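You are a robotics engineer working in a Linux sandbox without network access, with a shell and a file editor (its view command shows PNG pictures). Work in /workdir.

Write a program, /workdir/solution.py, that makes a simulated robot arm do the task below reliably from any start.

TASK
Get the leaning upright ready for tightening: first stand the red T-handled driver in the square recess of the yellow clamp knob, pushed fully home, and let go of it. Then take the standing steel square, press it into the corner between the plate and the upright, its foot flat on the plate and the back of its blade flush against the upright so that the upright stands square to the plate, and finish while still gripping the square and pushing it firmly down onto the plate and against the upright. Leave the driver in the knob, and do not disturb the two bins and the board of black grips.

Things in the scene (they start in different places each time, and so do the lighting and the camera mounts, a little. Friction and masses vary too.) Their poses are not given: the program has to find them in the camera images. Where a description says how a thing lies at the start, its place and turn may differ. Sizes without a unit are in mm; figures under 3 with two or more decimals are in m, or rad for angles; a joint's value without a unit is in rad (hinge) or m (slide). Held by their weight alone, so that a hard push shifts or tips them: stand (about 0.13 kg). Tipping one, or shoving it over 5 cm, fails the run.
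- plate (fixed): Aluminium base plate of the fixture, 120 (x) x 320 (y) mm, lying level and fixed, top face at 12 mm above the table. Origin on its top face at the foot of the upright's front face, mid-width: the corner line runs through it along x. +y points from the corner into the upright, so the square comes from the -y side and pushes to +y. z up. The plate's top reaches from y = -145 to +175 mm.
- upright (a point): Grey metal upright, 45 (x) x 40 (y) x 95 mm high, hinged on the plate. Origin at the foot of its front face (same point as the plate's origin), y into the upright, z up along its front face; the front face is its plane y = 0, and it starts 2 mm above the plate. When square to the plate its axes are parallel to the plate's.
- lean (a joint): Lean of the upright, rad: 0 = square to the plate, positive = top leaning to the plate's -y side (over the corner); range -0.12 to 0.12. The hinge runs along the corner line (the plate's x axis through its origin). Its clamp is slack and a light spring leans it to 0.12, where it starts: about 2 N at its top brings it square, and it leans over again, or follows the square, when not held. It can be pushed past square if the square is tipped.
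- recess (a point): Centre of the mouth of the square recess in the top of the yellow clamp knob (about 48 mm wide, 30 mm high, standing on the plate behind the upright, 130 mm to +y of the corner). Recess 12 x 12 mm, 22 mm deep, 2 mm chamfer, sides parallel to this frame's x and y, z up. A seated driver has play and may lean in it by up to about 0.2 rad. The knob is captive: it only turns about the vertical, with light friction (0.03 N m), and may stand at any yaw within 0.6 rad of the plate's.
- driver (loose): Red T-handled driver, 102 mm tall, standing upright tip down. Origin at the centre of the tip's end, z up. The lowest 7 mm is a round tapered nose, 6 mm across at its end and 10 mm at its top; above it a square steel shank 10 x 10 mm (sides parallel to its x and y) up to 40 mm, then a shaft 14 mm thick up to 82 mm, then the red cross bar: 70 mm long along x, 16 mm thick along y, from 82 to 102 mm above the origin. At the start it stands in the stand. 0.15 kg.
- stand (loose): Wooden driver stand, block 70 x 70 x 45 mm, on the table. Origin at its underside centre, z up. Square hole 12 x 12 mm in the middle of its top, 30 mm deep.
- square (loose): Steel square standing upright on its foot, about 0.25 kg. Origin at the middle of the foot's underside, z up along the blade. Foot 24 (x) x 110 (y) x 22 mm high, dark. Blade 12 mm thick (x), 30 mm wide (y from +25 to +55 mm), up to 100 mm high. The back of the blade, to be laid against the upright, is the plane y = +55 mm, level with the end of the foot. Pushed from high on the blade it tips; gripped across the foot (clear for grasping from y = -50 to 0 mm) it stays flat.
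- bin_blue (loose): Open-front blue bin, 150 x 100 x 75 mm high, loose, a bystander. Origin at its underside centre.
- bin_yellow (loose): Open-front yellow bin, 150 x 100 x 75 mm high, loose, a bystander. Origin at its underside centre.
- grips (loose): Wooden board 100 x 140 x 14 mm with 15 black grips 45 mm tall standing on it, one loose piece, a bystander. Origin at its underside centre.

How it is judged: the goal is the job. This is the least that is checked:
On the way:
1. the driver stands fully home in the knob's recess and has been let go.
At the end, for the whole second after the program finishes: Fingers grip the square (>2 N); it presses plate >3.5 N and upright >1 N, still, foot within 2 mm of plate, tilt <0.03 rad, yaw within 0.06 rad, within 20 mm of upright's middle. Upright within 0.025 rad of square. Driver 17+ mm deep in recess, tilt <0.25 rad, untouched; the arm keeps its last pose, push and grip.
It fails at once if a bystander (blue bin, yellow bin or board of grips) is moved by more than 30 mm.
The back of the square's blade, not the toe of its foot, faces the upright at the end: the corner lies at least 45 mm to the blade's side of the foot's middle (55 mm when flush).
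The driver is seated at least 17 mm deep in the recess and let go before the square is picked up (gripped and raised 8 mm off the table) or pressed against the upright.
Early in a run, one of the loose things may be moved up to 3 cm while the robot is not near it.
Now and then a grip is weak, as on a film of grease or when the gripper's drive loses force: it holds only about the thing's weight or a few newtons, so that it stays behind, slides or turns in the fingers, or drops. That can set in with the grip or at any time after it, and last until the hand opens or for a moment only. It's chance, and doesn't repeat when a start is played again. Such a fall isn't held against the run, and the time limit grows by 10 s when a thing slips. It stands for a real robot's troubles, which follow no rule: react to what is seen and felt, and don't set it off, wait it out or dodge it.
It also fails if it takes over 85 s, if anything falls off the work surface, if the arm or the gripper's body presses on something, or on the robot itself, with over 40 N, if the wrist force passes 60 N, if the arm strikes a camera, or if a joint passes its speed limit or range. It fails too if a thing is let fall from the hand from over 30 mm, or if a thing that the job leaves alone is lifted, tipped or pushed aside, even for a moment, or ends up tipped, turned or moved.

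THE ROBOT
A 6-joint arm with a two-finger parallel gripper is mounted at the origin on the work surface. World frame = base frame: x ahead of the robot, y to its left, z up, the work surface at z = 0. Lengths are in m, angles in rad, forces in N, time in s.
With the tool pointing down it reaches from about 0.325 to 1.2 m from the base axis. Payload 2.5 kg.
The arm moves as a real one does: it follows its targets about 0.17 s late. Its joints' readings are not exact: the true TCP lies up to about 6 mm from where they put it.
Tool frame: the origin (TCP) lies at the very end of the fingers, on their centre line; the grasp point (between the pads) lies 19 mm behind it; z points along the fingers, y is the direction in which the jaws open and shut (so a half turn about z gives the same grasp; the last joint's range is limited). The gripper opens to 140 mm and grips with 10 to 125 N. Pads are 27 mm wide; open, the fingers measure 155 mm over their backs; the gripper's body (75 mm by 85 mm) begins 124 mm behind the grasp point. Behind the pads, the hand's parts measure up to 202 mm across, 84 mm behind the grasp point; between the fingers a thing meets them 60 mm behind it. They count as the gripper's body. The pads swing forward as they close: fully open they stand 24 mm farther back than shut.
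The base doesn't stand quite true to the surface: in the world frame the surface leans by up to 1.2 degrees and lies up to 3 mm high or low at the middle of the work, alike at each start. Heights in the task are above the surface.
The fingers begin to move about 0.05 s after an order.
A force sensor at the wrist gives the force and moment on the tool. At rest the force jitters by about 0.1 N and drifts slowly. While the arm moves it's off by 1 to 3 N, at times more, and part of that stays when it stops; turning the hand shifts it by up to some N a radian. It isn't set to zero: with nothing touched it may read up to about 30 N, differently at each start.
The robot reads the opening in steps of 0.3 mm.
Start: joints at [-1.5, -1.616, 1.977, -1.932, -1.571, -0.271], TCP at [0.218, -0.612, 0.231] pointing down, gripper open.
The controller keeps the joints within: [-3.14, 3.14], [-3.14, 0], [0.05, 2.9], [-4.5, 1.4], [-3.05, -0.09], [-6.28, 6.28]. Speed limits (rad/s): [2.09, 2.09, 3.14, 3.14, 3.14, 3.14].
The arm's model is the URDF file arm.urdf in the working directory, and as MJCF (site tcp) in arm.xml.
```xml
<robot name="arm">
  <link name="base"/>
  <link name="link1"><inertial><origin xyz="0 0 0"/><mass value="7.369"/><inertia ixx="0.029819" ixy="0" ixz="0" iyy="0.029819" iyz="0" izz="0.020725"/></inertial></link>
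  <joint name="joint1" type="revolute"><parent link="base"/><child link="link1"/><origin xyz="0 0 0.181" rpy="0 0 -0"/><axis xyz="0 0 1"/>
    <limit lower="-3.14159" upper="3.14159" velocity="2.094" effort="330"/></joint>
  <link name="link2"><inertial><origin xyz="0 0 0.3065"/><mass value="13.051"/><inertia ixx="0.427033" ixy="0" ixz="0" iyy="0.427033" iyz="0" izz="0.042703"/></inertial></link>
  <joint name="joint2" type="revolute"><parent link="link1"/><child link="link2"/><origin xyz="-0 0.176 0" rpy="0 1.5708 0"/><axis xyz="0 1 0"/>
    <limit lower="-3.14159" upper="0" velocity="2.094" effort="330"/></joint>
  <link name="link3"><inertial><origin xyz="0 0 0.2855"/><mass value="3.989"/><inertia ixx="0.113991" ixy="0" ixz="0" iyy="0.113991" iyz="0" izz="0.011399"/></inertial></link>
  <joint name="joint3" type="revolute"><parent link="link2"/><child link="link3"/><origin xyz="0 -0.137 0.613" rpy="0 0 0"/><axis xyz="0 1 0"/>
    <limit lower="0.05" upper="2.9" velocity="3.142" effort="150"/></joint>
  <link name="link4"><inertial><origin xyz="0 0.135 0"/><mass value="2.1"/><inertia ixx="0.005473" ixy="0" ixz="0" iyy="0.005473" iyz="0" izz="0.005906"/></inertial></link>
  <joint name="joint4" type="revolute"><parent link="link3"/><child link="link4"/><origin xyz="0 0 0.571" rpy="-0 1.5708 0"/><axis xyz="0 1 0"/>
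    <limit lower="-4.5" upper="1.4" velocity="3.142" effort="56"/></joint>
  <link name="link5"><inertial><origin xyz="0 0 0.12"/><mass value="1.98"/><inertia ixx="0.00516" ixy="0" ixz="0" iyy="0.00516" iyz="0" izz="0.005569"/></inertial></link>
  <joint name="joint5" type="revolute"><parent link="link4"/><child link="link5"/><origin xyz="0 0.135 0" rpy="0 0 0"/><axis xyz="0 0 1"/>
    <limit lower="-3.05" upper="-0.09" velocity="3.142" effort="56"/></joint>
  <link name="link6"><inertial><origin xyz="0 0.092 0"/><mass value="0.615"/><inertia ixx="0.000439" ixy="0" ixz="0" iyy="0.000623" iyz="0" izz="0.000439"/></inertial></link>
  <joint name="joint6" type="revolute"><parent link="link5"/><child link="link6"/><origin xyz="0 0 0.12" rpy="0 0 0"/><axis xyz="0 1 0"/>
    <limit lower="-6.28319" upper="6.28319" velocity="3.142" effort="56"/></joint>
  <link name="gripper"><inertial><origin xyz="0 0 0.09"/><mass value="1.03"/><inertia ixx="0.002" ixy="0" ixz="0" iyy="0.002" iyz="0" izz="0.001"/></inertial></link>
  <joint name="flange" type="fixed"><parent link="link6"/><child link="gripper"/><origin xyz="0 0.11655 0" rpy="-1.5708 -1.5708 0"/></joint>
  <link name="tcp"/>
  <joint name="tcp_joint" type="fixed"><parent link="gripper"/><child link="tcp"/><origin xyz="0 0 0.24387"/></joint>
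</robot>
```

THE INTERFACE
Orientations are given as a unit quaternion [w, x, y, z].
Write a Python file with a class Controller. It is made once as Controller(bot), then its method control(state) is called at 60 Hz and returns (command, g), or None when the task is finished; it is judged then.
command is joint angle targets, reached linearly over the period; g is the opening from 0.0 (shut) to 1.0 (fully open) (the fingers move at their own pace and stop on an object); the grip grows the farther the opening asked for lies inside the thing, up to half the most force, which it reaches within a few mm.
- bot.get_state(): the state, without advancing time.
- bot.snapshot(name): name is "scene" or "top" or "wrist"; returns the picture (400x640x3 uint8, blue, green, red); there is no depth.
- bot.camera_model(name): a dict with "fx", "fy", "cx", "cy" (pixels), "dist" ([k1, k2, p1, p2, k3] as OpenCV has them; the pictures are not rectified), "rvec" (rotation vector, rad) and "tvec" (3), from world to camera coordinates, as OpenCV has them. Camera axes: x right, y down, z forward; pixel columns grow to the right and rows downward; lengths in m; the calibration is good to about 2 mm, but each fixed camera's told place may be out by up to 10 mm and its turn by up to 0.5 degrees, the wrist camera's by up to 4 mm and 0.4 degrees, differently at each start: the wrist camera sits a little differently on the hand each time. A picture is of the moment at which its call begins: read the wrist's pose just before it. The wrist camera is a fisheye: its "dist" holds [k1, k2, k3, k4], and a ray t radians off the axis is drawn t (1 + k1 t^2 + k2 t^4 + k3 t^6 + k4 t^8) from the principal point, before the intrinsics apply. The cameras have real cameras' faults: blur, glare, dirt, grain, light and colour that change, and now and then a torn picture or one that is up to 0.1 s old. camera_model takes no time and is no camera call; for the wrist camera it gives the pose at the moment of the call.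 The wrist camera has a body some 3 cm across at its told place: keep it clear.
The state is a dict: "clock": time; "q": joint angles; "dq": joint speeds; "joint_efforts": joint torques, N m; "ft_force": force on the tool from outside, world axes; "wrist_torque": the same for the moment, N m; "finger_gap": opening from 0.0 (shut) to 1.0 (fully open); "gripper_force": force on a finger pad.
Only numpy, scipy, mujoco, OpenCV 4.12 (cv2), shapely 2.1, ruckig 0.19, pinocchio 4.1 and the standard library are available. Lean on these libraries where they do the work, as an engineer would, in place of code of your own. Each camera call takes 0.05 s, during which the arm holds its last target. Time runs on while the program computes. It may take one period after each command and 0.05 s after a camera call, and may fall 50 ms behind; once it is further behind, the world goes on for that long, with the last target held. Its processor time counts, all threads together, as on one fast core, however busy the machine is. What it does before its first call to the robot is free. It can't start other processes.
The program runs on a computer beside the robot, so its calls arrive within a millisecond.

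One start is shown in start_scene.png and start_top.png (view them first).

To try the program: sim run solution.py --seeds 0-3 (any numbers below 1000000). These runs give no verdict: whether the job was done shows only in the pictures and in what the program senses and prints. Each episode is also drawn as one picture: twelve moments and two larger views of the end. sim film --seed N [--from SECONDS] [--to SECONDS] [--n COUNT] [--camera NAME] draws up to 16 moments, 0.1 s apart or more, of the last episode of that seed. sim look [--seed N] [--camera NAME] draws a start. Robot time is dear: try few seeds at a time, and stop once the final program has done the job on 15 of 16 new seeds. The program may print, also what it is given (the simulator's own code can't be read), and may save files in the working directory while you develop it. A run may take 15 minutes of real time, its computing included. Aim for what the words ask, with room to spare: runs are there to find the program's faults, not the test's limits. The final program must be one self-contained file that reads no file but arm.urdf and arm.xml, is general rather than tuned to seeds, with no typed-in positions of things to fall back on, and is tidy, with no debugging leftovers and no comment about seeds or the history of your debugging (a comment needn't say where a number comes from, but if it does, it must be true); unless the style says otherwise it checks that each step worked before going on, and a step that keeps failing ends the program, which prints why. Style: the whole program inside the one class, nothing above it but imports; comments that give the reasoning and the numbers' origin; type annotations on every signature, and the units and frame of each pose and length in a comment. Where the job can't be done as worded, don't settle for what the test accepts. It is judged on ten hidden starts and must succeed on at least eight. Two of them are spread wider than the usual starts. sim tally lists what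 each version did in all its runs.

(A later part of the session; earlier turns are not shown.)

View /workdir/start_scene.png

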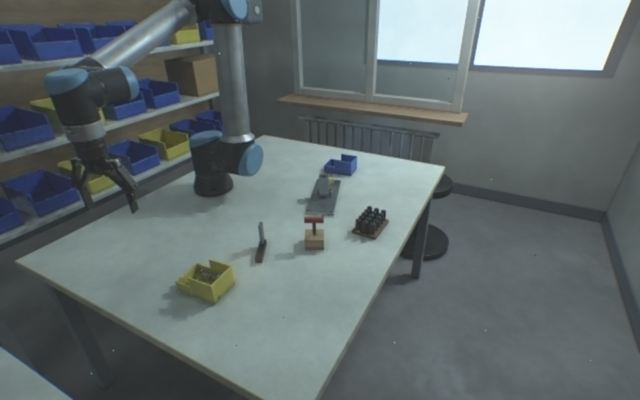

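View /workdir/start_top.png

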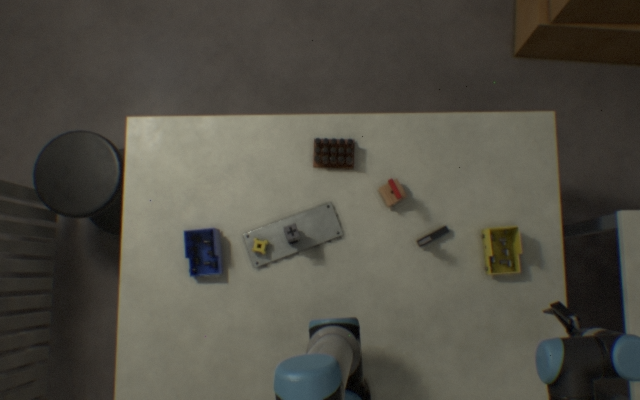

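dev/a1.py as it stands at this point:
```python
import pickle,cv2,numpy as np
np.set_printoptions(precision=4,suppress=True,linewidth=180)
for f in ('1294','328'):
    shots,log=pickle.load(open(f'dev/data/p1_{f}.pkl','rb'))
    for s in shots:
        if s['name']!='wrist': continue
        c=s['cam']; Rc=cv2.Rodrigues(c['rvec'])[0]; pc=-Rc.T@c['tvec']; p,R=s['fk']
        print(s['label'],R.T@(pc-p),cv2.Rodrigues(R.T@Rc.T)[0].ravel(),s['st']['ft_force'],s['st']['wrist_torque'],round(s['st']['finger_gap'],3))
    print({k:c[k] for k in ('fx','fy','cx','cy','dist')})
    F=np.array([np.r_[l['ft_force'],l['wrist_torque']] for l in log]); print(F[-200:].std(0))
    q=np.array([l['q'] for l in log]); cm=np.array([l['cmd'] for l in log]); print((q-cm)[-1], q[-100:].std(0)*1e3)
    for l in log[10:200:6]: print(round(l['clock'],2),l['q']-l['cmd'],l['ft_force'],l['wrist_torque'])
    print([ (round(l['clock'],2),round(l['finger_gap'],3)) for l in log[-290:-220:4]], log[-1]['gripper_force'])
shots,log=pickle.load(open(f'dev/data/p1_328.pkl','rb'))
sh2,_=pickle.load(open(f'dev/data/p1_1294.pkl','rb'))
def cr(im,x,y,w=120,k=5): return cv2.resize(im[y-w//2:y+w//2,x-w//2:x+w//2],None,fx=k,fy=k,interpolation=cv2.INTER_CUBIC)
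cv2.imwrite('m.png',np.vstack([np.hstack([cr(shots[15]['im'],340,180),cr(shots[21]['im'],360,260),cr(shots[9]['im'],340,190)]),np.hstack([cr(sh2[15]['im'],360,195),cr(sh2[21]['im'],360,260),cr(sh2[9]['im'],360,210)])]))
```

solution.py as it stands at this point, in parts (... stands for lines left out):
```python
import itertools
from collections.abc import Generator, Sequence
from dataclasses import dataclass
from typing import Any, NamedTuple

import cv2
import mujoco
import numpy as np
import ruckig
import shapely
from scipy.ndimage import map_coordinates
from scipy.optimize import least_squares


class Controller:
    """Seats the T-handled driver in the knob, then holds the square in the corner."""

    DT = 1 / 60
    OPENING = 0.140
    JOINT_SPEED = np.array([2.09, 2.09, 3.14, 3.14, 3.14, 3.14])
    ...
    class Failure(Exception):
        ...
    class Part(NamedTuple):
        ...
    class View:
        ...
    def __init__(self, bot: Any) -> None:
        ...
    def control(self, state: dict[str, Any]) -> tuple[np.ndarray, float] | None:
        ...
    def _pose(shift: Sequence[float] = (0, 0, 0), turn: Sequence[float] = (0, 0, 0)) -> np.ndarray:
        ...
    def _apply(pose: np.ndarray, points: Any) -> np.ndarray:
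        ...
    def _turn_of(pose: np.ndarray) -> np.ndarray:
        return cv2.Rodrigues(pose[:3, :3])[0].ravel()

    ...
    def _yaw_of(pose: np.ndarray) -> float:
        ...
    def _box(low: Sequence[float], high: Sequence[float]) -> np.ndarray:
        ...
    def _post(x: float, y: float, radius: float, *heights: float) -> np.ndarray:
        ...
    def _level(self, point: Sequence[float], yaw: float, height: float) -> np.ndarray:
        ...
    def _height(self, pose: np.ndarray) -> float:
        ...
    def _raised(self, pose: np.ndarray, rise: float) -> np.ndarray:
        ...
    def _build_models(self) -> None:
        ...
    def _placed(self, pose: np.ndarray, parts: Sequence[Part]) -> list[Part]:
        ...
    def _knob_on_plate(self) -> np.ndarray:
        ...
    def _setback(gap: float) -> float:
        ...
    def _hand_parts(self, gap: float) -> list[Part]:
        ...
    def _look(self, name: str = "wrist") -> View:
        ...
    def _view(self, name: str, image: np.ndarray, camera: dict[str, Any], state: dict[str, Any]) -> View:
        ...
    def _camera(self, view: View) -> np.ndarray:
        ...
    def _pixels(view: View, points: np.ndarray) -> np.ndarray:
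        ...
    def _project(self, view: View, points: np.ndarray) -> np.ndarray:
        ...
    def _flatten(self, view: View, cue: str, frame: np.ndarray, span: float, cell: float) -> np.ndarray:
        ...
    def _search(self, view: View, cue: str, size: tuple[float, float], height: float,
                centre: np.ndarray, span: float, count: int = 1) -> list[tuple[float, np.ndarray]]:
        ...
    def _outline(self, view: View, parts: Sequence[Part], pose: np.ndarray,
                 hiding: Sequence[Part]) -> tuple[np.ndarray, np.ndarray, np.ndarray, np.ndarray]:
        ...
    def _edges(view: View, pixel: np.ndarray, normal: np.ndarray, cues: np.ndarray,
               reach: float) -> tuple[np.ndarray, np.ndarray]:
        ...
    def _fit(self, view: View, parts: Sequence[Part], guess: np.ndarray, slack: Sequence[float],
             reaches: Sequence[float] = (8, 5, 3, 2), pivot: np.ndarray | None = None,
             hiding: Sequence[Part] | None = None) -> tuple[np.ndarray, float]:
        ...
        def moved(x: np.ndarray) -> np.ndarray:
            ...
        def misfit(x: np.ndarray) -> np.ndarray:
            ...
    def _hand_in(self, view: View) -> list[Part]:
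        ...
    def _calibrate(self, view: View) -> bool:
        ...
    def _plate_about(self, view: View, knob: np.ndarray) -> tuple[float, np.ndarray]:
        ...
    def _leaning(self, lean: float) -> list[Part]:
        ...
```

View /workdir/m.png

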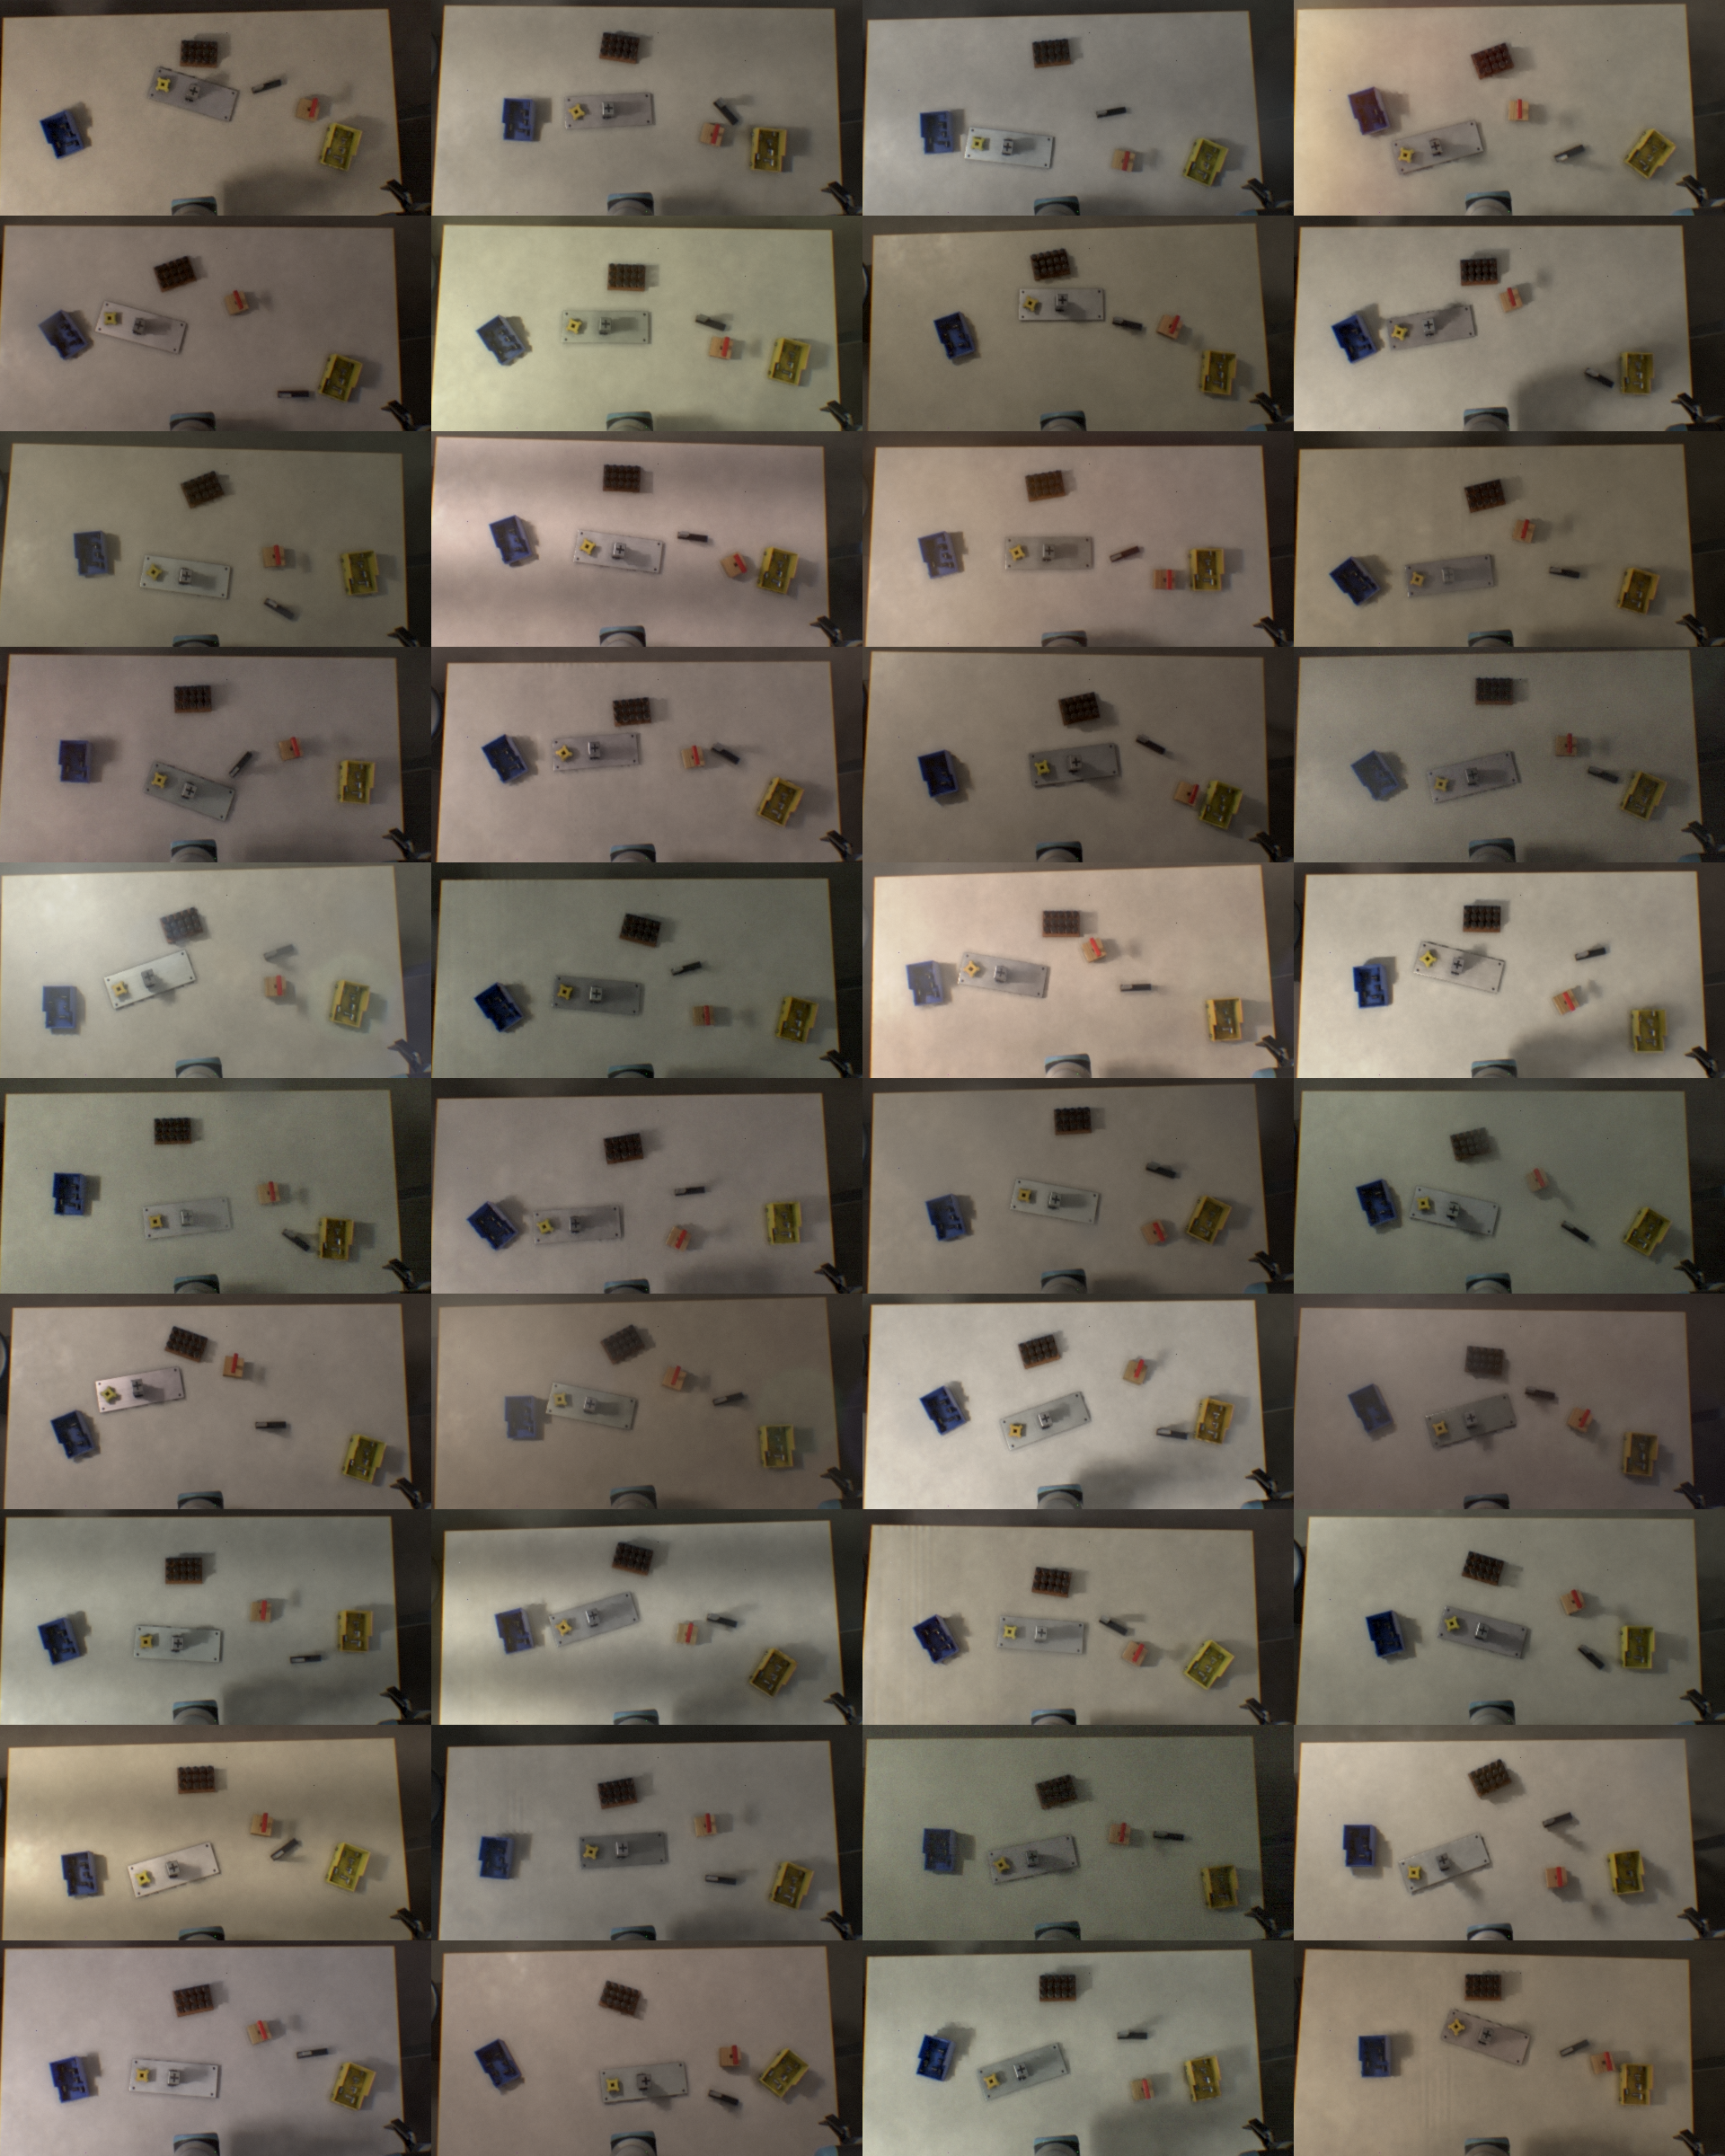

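```bash
cd /workdir; cat >> solution.py <<'E'

    # ---- motion

    def _fk(self, q: np.ndarray) -> np.ndarray:
        self.data.qpos[:] = q
        mujoco.mj_kinematics(self.model, self.data)
        pose = self._pose(self.data.site("tcp").xpos)
        pose[:3, :3] = self.data.site("tcp").xmat.reshape(3, 3)
        return pose

    def _ik(self, goal: np.ndarray, q: np.ndarray) -> np.ndarray | None:
        jacobian = np.zeros((6, 6))
        for _ in range(30):
            pose = self._fk(q)
            error = np.r_[goal[:3, 3] - pose[:3, 3], Rotation.from_matrix(goal[:3, :3] @ pose[:3, :3].T).as_rotvec()]
            if np.abs(error).max() < 2e-6:
                low, high = self.model.jnt_range.T
                return q if np.all((q > low + 0.02) & (q < high - 0.02)) else None
            mujoco.mj_comPos(self.model, self.data)
            mujoco.mj_jacSite(self.model, self.data, jacobian[:3], jacobian[3:], self.model.site("tcp").id)
            step = np.linalg.solve(jacobian.T @ jacobian + 1e-6 * np.eye(6), jacobian.T @ error)
            q = q + step / max(1, np.abs(step).max() / 0.4)
        return None

    def _tool(self) -> np.ndarray:
        return self._fk(self.state["q"])

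    def _command(self, goal: np.ndarray) -> Steps:
        q = self._ik(goal, self.q)
        if q is None:
            raise self.Failure(f"the arm cannot reach {goal[:3, 3].round(3)}")
        start, count = self.q, int(np.abs((q - self.q) / self.JOINT_SPEED).max() / self.DT / 0.8) + 1
        self.target = goal
        for i in range(1, count + 1):
            self.q = start + (q - start) * i / count
            yield

    def _wait(self, seconds: float) -> Steps:
        for _ in range(round(seconds / self.DT)):
            yield

    def _settle(self) -> Steps:
        for _ in range(40):
            yield
            if np.abs(self.state["q"] - self.q).max() < 4e-4:
                break
        yield from self._wait(0.1)

    def _move(self, goal: np.ndarray, speed: float = 0.5, settle: bool = True) -> Steps:
        start = self.target
        shift = goal[:3, 3] - start[:3, 3]
        yaws = [(np.arctan2(pose[0, 1], -pose[1, 1]) + 2.0) % (2 * np.pi) - 2.0 for pose in (start, goal)]
        spin = yaws[1] - yaws[0]
        tilt = self._turn_of(start.T @ self._pose(turn=(0, 0, -spin)) @ self._pose(turn=self._turn_of(goal)))
        length = max(np.linalg.norm(shift), 0.25 * abs(spin), 0.4 * np.linalg.norm(tilt), 1e-4)
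        problem, profile = ruckig.InputParameter(1), ruckig.Trajectory(1)
        problem.target_position = [length]
        problem.max_velocity, problem.max_acceleration, problem.max_jerk = [speed], [2.5 * speed], [20 * speed]
        ruckig.Ruckig(1).calculate(problem, profile)
        for t in np.arange(self.DT, profile.duration + self.DT, self.DT):
            done = profile.at_time(min(t, profile.duration))[0][0] / length
            pose = self._pose(turn=(0, 0, done * spin)) @ start @ self._pose(turn=done * tilt)
            pose[:3, 3] = start[:3, 3] + done * shift
            yield from self._command(pose)
        if settle:
            yield from self._settle()

    def _wrench(self, samples: int = 8) -> np.ndarray:
        return np.mean(self.forces[-samples:], axis=0)

    def _probe(self, direction: np.ndarray, distance: float, speed: float, limit: float,
               zero: np.ndarray, give: float = 0.0) -> Steps:
        start, last = self.target[:3, 3], 0.0
        overrun = 0.0
        while overrun < 0.3:
            force = (self._wrench(2) - zero)[:3]
            if -force @ direction > limit:
                lead = (self.target[:3, 3] - self._tool()[:3, 3]) @ direction
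                yield from self._command(self._pose(-max(lead, 0) * direction) @ self.target)
                return True
            left = distance - (self.target[:3, 3] - start) @ direction
            last = min(speed, last + 0.2 * self.DT, max(left, 0) / self.DT)
            overrun += self.DT * (left < 1e-6)
            side = force - (force @ direction) * direction
            side *= max(0, 1 - 1 / max(np.linalg.norm(side), 1e-9))
            yield from self._command(self._pose((last * direction + give * side) * self.DT) @ self.target)
        return False

    def _open(self, gap: float) -> Steps:
        self.gap = gap
        for _ in range(60):
            yield
            if abs(self.state["finger_gap"] * self.OPENING - gap) < 0.001:
                break

    def _close_on(self, width: float) -> Steps:
        while self.gap > width - 0.008:
            self.gap -= 0.05 * self.DT
            yield
        yield from self._wait(0.25)
        return self._holds(width)

    def _holds(self, width: float) -> bool:
        return abs(self.state["finger_gap"] * self.OPENING - width) < 0.004

    def _hand_at(self, point: np.ndarray, yaw: float, height: float, ahead: float = 0.0) -> np.ndarray:
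        return self._level(point, yaw, height) @ self._pose((-ahead, 0, 0), (np.pi, 0, 0))

    def _travel(self, goal: np.ndarray) -> Steps:
        rise = 0.145 - self._height(self.target)
        if rise > 0.001:
            yield from self._move(self._raised(self.target, rise), 0.3, settle=False)
        yield from self._move(goal)

    def _nearest_yaw(self, yaw: float, period: float) -> float:
        now = self._yaw_of(self.plate) + np.pi / 2
        return now + (yaw - now + period / 2) % period - period / 2

    # ---- the job

    def _job(self) -> Steps:
        top = self._look("top")
        self._calibrate(self._look())
        yield from self._find_plate(top)
        yield from self._seat_driver(top)
        yield from self._place_square(top)
        print("Done: the driver is seated and the square is pressed into the corner.")

    def _candidates(self, top: View, cue: str, size: tuple[float, float], height: float) -> list[np.ndarray]:
        centre = top.told[:3, 3] - top.told[:3, 2] * top.told[2, 3] / top.told[2, 2]
        found = self._search(top, cue, size, height, centre, 0.75, 8)
        return [pose for _, pose in found if 0.3 < np.linalg.norm(pose[:2, 3]) < 1.1]

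    def _find_plate(self, top: View) -> Steps:
        guesses = [self._plate_about(top, knob) for knob in self._candidates(top, "yellow", (0.04, 0.04), 0.04)[:3]]
        for best in np.argsort([-score for score, _ in guesses]):
            rough = guesses[best][1]
            yield from self._travel(self._hand_at(self._apply(rough, (0, 0.02, 0)), self._yaw_of(rough) + np.pi / 2, 0.2))
            view = self._look()
            if not self._calibrate(view):
                continue
            knob = self._search(view, "yellow", (0.04, 0.04), 0.036, self._apply(rough, (0, 0.13, 0)), 0.09)[0][1]
            plate, support = self._fit(view, self.screw_parts + self._leaning(0.12), self._plate_about(view, knob)[1],
                                       [0.005] * 3 + [0.015, 0.015, 0.02], (8, 6, 4, 3, 2))
            if support < 0.6:
                continue
            fits = [self._fit(view, self.knob_parts, plate @ self._pose((0, 0.13, 0.03), (0, 0, yaw)),
                              [0.0005, 0.0005, 0, 0, 0, 0.2], (6, 4, 2)) for yaw in (-0.6, -0.2, 0.2, 0.6)]
            knob, support = fits[np.argmax([support for _, support in fits])]
            if support > 0.5:
                self.plate, self.knob_yaw = plate, self._yaw_of(np.linalg.inv(plate) @ knob)
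                return
        raise self.Failure("the plate and its knob were not found")

    def _find_driver(self, top: View) -> Steps:
        for rough in self._candidates(top, "red", (0.016, 0.07), 0.11)[:2]:
            yaw = self._nearest_yaw(self._yaw_of(rough), np.pi)
            yield from self._travel(self._hand_at(rough[:3, 3], yaw, 0.16, 0.02))
            view = self._look()
            bar = self._search(view, "red", (0.018, 0.07), 0.11, rough[:3, 3], 0.11)[0][1]
            guess = self._level(bar[:3, 3], self._yaw_of(bar) + np.pi / 2, 0.015)
            driver, support = self._fit(view, self.driver_parts[:1], guess, [0.004, 0.004, 0.002, 0, 0, 0.1])
            if support < 0.6:
                continue
            stand, support = self._fit(view, self.stand_parts, driver @ self._pose((0, 0, -0.015)),
                                       [0.004, 0.004, 0.002, 0, 0, 0.1], (12, 8, 5, 3, 2),
                                       hiding=self._hand_in(view) + self._placed(driver, self.driver_parts))
            if support > 0.5:
                across = (np.linalg.inv(driver) @ stand)[:2, 3]
                lean = np.clip(across[1] / 0.085, -0.08, 0.08)
                return driver @ self._pose((across[0], 0, 0.092), (lean, 0, 0)) @ self._pose((0, 0, -0.092))
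        raise self.Failure("the driver was not found")

    def _driver_in_hand(self, view: View, held: np.ndarray) -> np.ndarray | None:
        seen, support = self._fit(view, self.driver_parts, view.tool @ held, [0.0007, 0.002, 0.002, 0.03, 0.01, 0.01],
                                  pivot=self._pose((0, 0, 0.092)))
        return np.linalg.inv(view.tool) @ seen if support > 0.5 else None

    def _seat_driver(self, top: View) -> Steps:
        up = self.plate[:3, 2]
        driver = yield from self._find_driver(top)
        bar = driver @ self._pose((0, 0, 0.092))
        grasp = self._hand_at(bar[:3, 3], self._nearest_yaw(self._yaw_of(driver) + np.pi / 2, np.pi), self._height(bar) - 0.019)
        self.gap = 0.086
        yield from self._move(self._raised(grasp, 0.03), 0.3)
        zero = self._wrench()
        yield from self._probe(-up, 0.03, 0.04, 5, zero)
        yield from self._close_on(0.07)
        held = np.linalg.inv(self._tool()) @ driver
        self._driver_in_hand(self._look(), held)
        yield from self._probe(up, 0.04, 0.05, 10, zero)
        yield from self._move(self._raised(self.target, 0.07), 0.2)
        held = self._driver_in_hand(self._look(), held)
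        if held is None or not self._holds(0.07):
            raise self.Failure("driver lost")
        turn = self._nearest_yaw(self._yaw_of(self.plate) + self.knob_yaw, np.pi / 2) - self._yaw_of(self.plate) - self.knob_yaw
        turn = self._pose(turn=(0, 0, turn + self._yaw_of(self.target @ held) - self._yaw_of(self.target)))
        turn = self._pose(turn=(0, 0, np.round(self._yaw_of(turn) / (np.pi / 2)) * np.pi / 2))
        mouth = self.plate @ self._knob_on_plate() @ turn
        yield from self._move(self._raised(mouth, 0.083) @ np.linalg.inv(held), 0.35, settle=False)
        yield from self._move(self._raised(mouth, 0.012) @ np.linalg.inv(held), 0.2)
        view = self._look()
        held = self._driver_in_hand(view, held)
        if held is None or not self._holds(0.07):
            raise self.Failure("driver lost")
        parts = self.screw_parts + self._leaning(0.12) + self._placed(self._knob_on_plate(), self.knob_parts)
        plate, support = self._fit(view, parts, self.plate, [0.002, 0.002, 0.001, 0, 0, 0], (5, 3, 2),
                                   hiding=self._hand_in(view) + self._placed(view.tool @ held, self.driver_parts))
        mouth = plate @ self._knob_on_plate() @ turn
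        yield from self._move(self._raised(mouth, 0.005) @ np.linalg.inv(held), 0.1)
        zero = self._wrench()
        touched = yield from self._probe(-up, 0.033, 0.012, 6, zero, 0.001)
        yield from self._wait(0.3)
        print('insert', touched, (np.linalg.inv(mouth) @ self._tool() @ held)[:3, 3], self._wrench() - zero)
        self._driver_in_hand(self._look(), held)
        yield from self._open(0.09)
        yield from self._move(self._raised(self.target, 0.055), 0.2)
        view = self._look()
        seen, support = self._fit(view, self.driver_parts[:1], self._raised(mouth, -0.022), [0.01, 0.01, 0.01, 0, 0, 0.2], (20, 12, 8, 4, 2))
        print('seated', (np.linalg.inv(mouth) @ seen)[:3, 3])

    def _find_square(self, top: View) -> Steps:
        for rough in self._candidates(top, "dark", (0.024, 0.1), 0.02)[:3]:
            yaw = self._nearest_yaw(self._yaw_of(rough) + np.pi / 2, np.pi)
            yield from self._travel(self._hand_at(rough[:3, 3], yaw, 0.145, 0.03))
            view = self._look()
            foot = self._search(view, "dark", (0.024, 0.1), 0.018, rough[:3, 3], 0.13)[0][1]
            fits = [self._fit(view, self.square_parts, self._level(foot[:3, 3], self._yaw_of(foot) + turn, 0)
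                              @ self._pose((0, shift, 0)), [0.004, 0.008, 0.002, 0, 0, 0.05], (10, 6, 3, 2))
                    for turn in (0, np.pi) for shift in (0, 0.012)]
            square, support = fits[np.argmax([support for _, support in fits])]
            if support > 0.5:
                return square
        raise self.Failure("the square was not found")

    def _square_in_hand(self, view: View, held: np.ndarray) -> np.ndarray | None:
        seen, support = self._fit(view, self.square_parts, view.tool @ held, [0.0007, 0.002, 0.002, 0.03, 0.01, 0.01],
                                  pivot=self._pose((0, -0.02, 0.012)))
        return np.linalg.inv(view.tool) @ seen if support > 0.4 else None

    def _place_square(self, top: View) -> Steps:
        up, ahead = self.plate[:3, 2], self.plate[:3, 1]
        square = yield from self._find_square(top)
        self.gap = 0.042
        grip = self._pose((0, -0.02, 0.004), (0, 0, np.pi / 2)) @ self._pose(turn=(np.pi, 0, 0))
        yield from self._move(self._raised(square @ grip, 0.11), 0.3, settle=False)
        yield from self._move(self._raised(square @ grip, 0.03), 0.25)
        square, support = self._fit(self._look(), self.square_parts, square, [0.002, 0.002, 0.002, 0, 0, 0.02])
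        yield from self._move(self._raised(square @ grip, 0.025), 0.1)
        zero = self._wrench()
        yield from self._probe(-up, 0.025, 0.03, 5, zero)
        yield from self._close_on(0.024)
        held = np.linalg.inv(self._tool()) @ square
        self._square_in_hand(self._look(), held)
        yield from self._move(self._raised(self.target, 0.07), 0.15)
        self._square_in_hand(self._look(), held)
        print('weight', self._wrench() - zero)
        spot = self.plate @ self._pose((0, -0.055 - 0.018, 0))
        yield from self._move(self._raised(spot, 0.058) @ np.linalg.inv(held), 0.3, settle=False)
        yield from self._move(self._raised(spot, 0.006) @ np.linalg.inv(held), 0.15)
        view = self._look()
        self._square_in_hand(view, held)
        plate, support = self._fit(view, self._leaning(0.12), self.plate, [0.002, 0.002, 0.001, 0, 0, 0], (8, 5, 3, 2),
                                   hiding=self._hand_in(view) + self._placed(view.tool @ held, self.square_parts))
        zero = self._wrench()
        touched = yield from self._probe(-up, 0.012, 0.005, 4, zero)
        yield from self._wait(0.4)
        print('down', touched, self.state['clock'], (np.linalg.inv(plate) @ self._tool() @ held)[:3, 3], self._wrench() - zero)
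        yield from self._move(self._raised(self._tool(), 0.001), 0.05)
        touched = yield from self._probe(ahead, 0.025, 0.007, 6, zero)
        yield from self._wait(0.4)
        print('fwd', touched, self.state['clock'], (np.linalg.inv(plate) @ self._tool() @ held)[:3, 3], self._wrench() - zero)
        for _ in range(240):
            force = (self._wrench(3) - zero)[:3]
            step = np.clip(0.0001 * (8 + force @ ahead), -0.002, 0.002) * ahead - np.clip(0.0001 * (15 - force @ up), -0.002, 0.002) * up
            yield from self._command(self._pose(step * self.DT) @ self.target)
        print('press', self.state['clock'], (np.linalg.inv(plate) @ self._tool() @ held)[:3, 3], self._wrench() - zero)
        yield from self._wait(1.5)
        print('hold', self._wrench() - zero)
        view = self._look()
        self._square_in_hand(view, held)
        seen, support = self._fit(view, self.cross_parts, plate, [0, 0, 0, 0.05, 0, 0])
        print('lean', self._turn_of(np.linalg.inv(plate) @ seen))
E
sed -i 's/^from scipy.optimize import least_squares/&\nfrom scipy.spatial.transform import Rotation/' solution.py
python3 - <<'E'
s=open('/workdir/solution.py').read()
s=s.replace("return cv2.Rodrigues(pose[:3, :3])[0].ravel()","return Rotation.from_matrix(pose[:3, :3]).as_rotvec()")
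s=s.replace("self._turn_of(start.T @ self._pose(turn=(0, 0, -spin)) @ self._pose(turn=self._turn_of(goal)))","self._turn_of(np.linalg.inv(start) @ self._pose(turn=(0, 0, -spin)) @ goal)")
open('/workdir/solution.py','w').write(s)
E
cat > dev/t_top.py <<'E'
import sys,pickle,time,glob; sys.path.insert(0,'.')
import numpy as np,cv2
from solution import Controller
shots,_=pickle.load(open('dev/data/p1_328.pkl','rb'))
class B:
    def get_state(s): return shots[0]['st']
c=Controller(B()); out=[]
for f in sorted(glob.glob('dev/tops/*.png')):
    im=cv2.imread(f); t=time.time(); v=c._view('top',im,shots[0]['cam'],shots[0]['st']); top=v; line=f[-7:]
    centre = top.told[:3, 3] - top.told[:3, 2] * top.told[2, 3] / top.told[2, 2]
    for cue,size,h,col in (('yellow',(.04,.04),.04,(0,255,255)),('red',(.016,.07),.11,(0,0,255)),('dark',(.024,.1),.02,(0,255,0))):
        fo=[(s,p) for s,p in c._search(v,cue,size,h,centre,.75,8) if .3<np.linalg.norm(p[:2,3])<1.1]
        line+=f' {cue} '+str([round(s,2) for s,_ in fo[:3]])
        P=fo[0][1]; px=c._project(v,c._apply(P,[[a*size[0]*.8,b*size[1]*.6,0] for a,b in ((1,1),(1,-1),(-1,-1),(-1,1))])); cv2.polylines(im,[px.round().astype(np.int32)],True,col)
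        if cue=='yellow':
            g=[c._plate_about(v,p) for _,p in fo[:3]]; line+=str([round(s,2) for s,_ in g]); P=max(g,key=lambda a:a[0])[1]
            px=c._project(v,c._apply(P,[[.06,.175,0],[.06,-.145,0],[-.06,-.145,0],[-.06,.175,0]])); cv2.polylines(im,[px.round().astype(np.int32)],True,(255,0,0))
    print(line,round(time.time()-t,2)); out.append(im[130:330,190:590])
cv2.imwrite('m.png',np.vstack([np.hstack(out[i:i+5]) for i in range(0,40,5)]))
E
python3 dev/t_top.py
```

View /workdir/m.png

```text
100.png yellow [0.63, 0.33, 0.32][0.42, 0.25, 0.23] red [0.54, 0.34, 0.22] dark [0.54, 0.43, 0.4] 0.35
101.png yellow [0.49, 0.28, 0.28][0.41, 0.24, 0.19] red [0.55, 0.17, 0.16] dark [0.4, 0.35, 0.28] 0.33
102.png yellow [0.48, 0.27, 0.25][0.35, 0.14, 0.21] red [0.45, 0.17, 0.16] dark [0.42, 0.4, 0.32] 0.34
103.png yellow [0.54, 0.3, 0.28][0.37, 0.18, 0.19] red [0.52, 0.19, 0.16] dark [0.44, 0.33, 0.27] 0.36
104.png yellow [0.55, 0.37, 0.37][0.39, 0.21, 0.18] red [0.54, 0.25, 0.19] dark [0.54, 0.37, 0.35] 0.35
105.png yellow [0.43, 0.26, 0.24][0.4, 0.14, 0.17] red [0.5, 0.15, 0.14] dark [0.39, 0.31, 0.24] 0.35
106.png yellow [0.56, 0.4, 0.37][0.37, 0.25, 0.19] red [0.56, 0.21, 0.2] dark [0.51, 0.39, 0.36] 0.35
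107.png yellow [0.51, 0.41, 0.3][0.43, 0.19, 0.2] red [0.48, 0.2, 0.18] dark [0.49, 0.47, 0.37] 0.36
108.png yellow [0.48, 0.32, 0.3][0.42, 0.22, 0.18] red [0.54, 0.23, 0.16] dark [0.42, 0.27, 0.25] 0.34
109.png yellow [0.56, 0.33, 0.27][0.36, 0.17, 0.21] red [0.59, 0.21, 0.19] dark [0.44, 0.35, 0.28] 0.36
110.png yellow [0.42, 0.3, 0.28][0.41, 0.18, 0.23] red [0.53, 0.16, 0.16] dark [0.38, 0.35, 0.29] 0.35
111.png yellow [0.43, 0.33, 0.32][0.36, 0.19, 0.21] red [0.55, 0.16, 0.11] dark [0.48, 0.39, 0.34] 0.36
112.png yellow [0.5, 0.28, 0.27][0.42, 0.25, 0.23] red [0.52, 0.17, 0.15] dark [0.45, 0.37, 0.32] 0.34
113.png yellow [0.52, 0.34, 0.28][0.43, 0.18, 0.23] red [0.54, 0.18, 0.16] dark [0.39, 0.37, 0.28] 0.38
114.png yellow [0.62, 0.55, 0.45][0.38, 0.21, 0.21] red [0.56, 0.29, 0.19] dark [0.45, 0.35, 0.33] 0.37
115.png yellow [0.4, 0.23, 0.23][0.39, 0.2, 0.2] red [0.55, 0.14, 0.14] dark [0.43, 0.3, 0.24] 0.38
116.png yellow [0.27, 0.17, 0.17][0.35, 0.2, 0.21] red [0.41, 0.09, 0.07] dark [0.24, 0.23, 0.18] 0.36
117.png yellow [0.6, 0.42, 0.39][0.44, 0.2, 0.2] red [0.47, 0.24, 0.23] dark [0.47, 0.44, 0.36] 0.34
118.png yellow [0.31, 0.25, 0.17][0.38, 0.19, 0.2] red [0.46, 0.11, 0.07] dark [0.31, 0.28, 0.2] 0.33
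119.png yellow [0.49, 0.3, 0.26][0.42, 0.25, 0.22] red [0.51, 0.17, 0.16] dark [0.41, 0.39, 0.29] 0.33
120.png yellow [0.51, 0.37, 0.32][0.36, 0.2, 0.23] red [0.47, 0.23, 0.18] dark [0.49, 0.34, 0.29] 0.33
121.png yellow [0.53, 0.32, 0.31][0.44, 0.22, 0.21] red [0.53, 0.21, 0.17] dark [0.51, 0.4, 0.34] 0.33
122.png yellow [0.52, 0.29, 0.27][0.37, 0.2, 0.22] red [0.62, 0.14, 0.13] dark [0.36, 0.36, 0.25] 0.33
123.png yellow [0.6, 0.38, 0.38][0.42, 0.24, 0.19] red [0.35, 0.17, 0.16] dark [0.48, 0.46, 0.34] 0.32
124.png yellow [0.48, 0.34, 0.34][0.4, 0.22, 0.21] red [0.53, 0.24, 0.23] dark [0.38, 0.37, 0.29] 0.32
125.png yellow [0.38, 0.26, 0.2][0.36, 0.18, 0.2] red [0.39, 0.16, 0.07] dark [0.37, 0.28, 0.21] 0.32
126.png yellow [0.47, 0.27, 0.24][0.42, 0.25, 0.18] red [0.56, 0.13, 0.12] dark [0.49, 0.32, 0.31] 0.31
127.png yellow [0.35, 0.22, 0.22][0.37, 0.21, 0.26] red [0.46, 0.11, 0.08] dark [0.35, 0.33, 0.29] 0.32
128.png yellow [0.57, 0.36, 0.3][0.43, 0.17, 0.16] red [0.56, 0.18, 0.14] dark [0.51, 0.43, 0.35] 0.33
129.png yellow [0.43, 0.26, 0.25][0.42, 0.24, 0.2] red [0.51, 0.13, 0.13] dark [0.38, 0.36, 0.26] 0.33
130.png yellow [0.48, 0.32, 0.3][0.4, 0.16, 0.17] red [0.52, 0.19, 0.16] dark [0.41, 0.39, 0.35] 0.32
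131.png yellow [0.61, 0.36, 0.35][0.4, 0.17, 0.21] red [0.58, 0.19, 0.19] dark [0.41, 0.36, 0.34] 0.32
132.png yellow [0.57, 0.33, 0.31][0.44, 0.21, 0.18] red [0.56, 0.21, 0.19] dark [0.37, 0.28, 0.27] 0.33
133.png yellow [0.47, 0.29, 0.27][0.4, 0.23, 0.23] red [0.57, 0.21, 0.17] dark [0.4, 0.33, 0.29] 0.33
134.png yellow [0.52, 0.36, 0.31][0.44, 0.24, 0.27] red [0.5, 0.23, 0.14] dark [0.42, 0.37, 0.32] 0.33
135.png yellow [0.59, 0.39, 0.35][0.39, 0.2, 0.24] red [0.62, 0.18, 0.16] dark [0.37, 0.32, 0.31] 0.34
136.png yellow [0.54, 0.33, 0.3][0.44, 0.19, 0.19] red [0.54, 0.17, 0.15] dark [0.41, 0.34, 0.33] 0.34
137.png yellow [0.61, 0.34, 0.31][0.43, 0.2, 0.16] red [0.56, 0.19, 0.15] dark [0.4, 0.35, 0.3] 0.36
138.png yellow [0.49, 0.3, 0.29][0.42, 0.18, 0.22] red [0.47, 0.16, 0.16] dark [0.54, 0.38, 0.38] 0.37
139.png yellow [0.5, 0.32, 0.27][0.4, 0.27, 0.23] red [0.49, 0.16, 0.11] dark [0.43, 0.38, 0.31] 0.34
```

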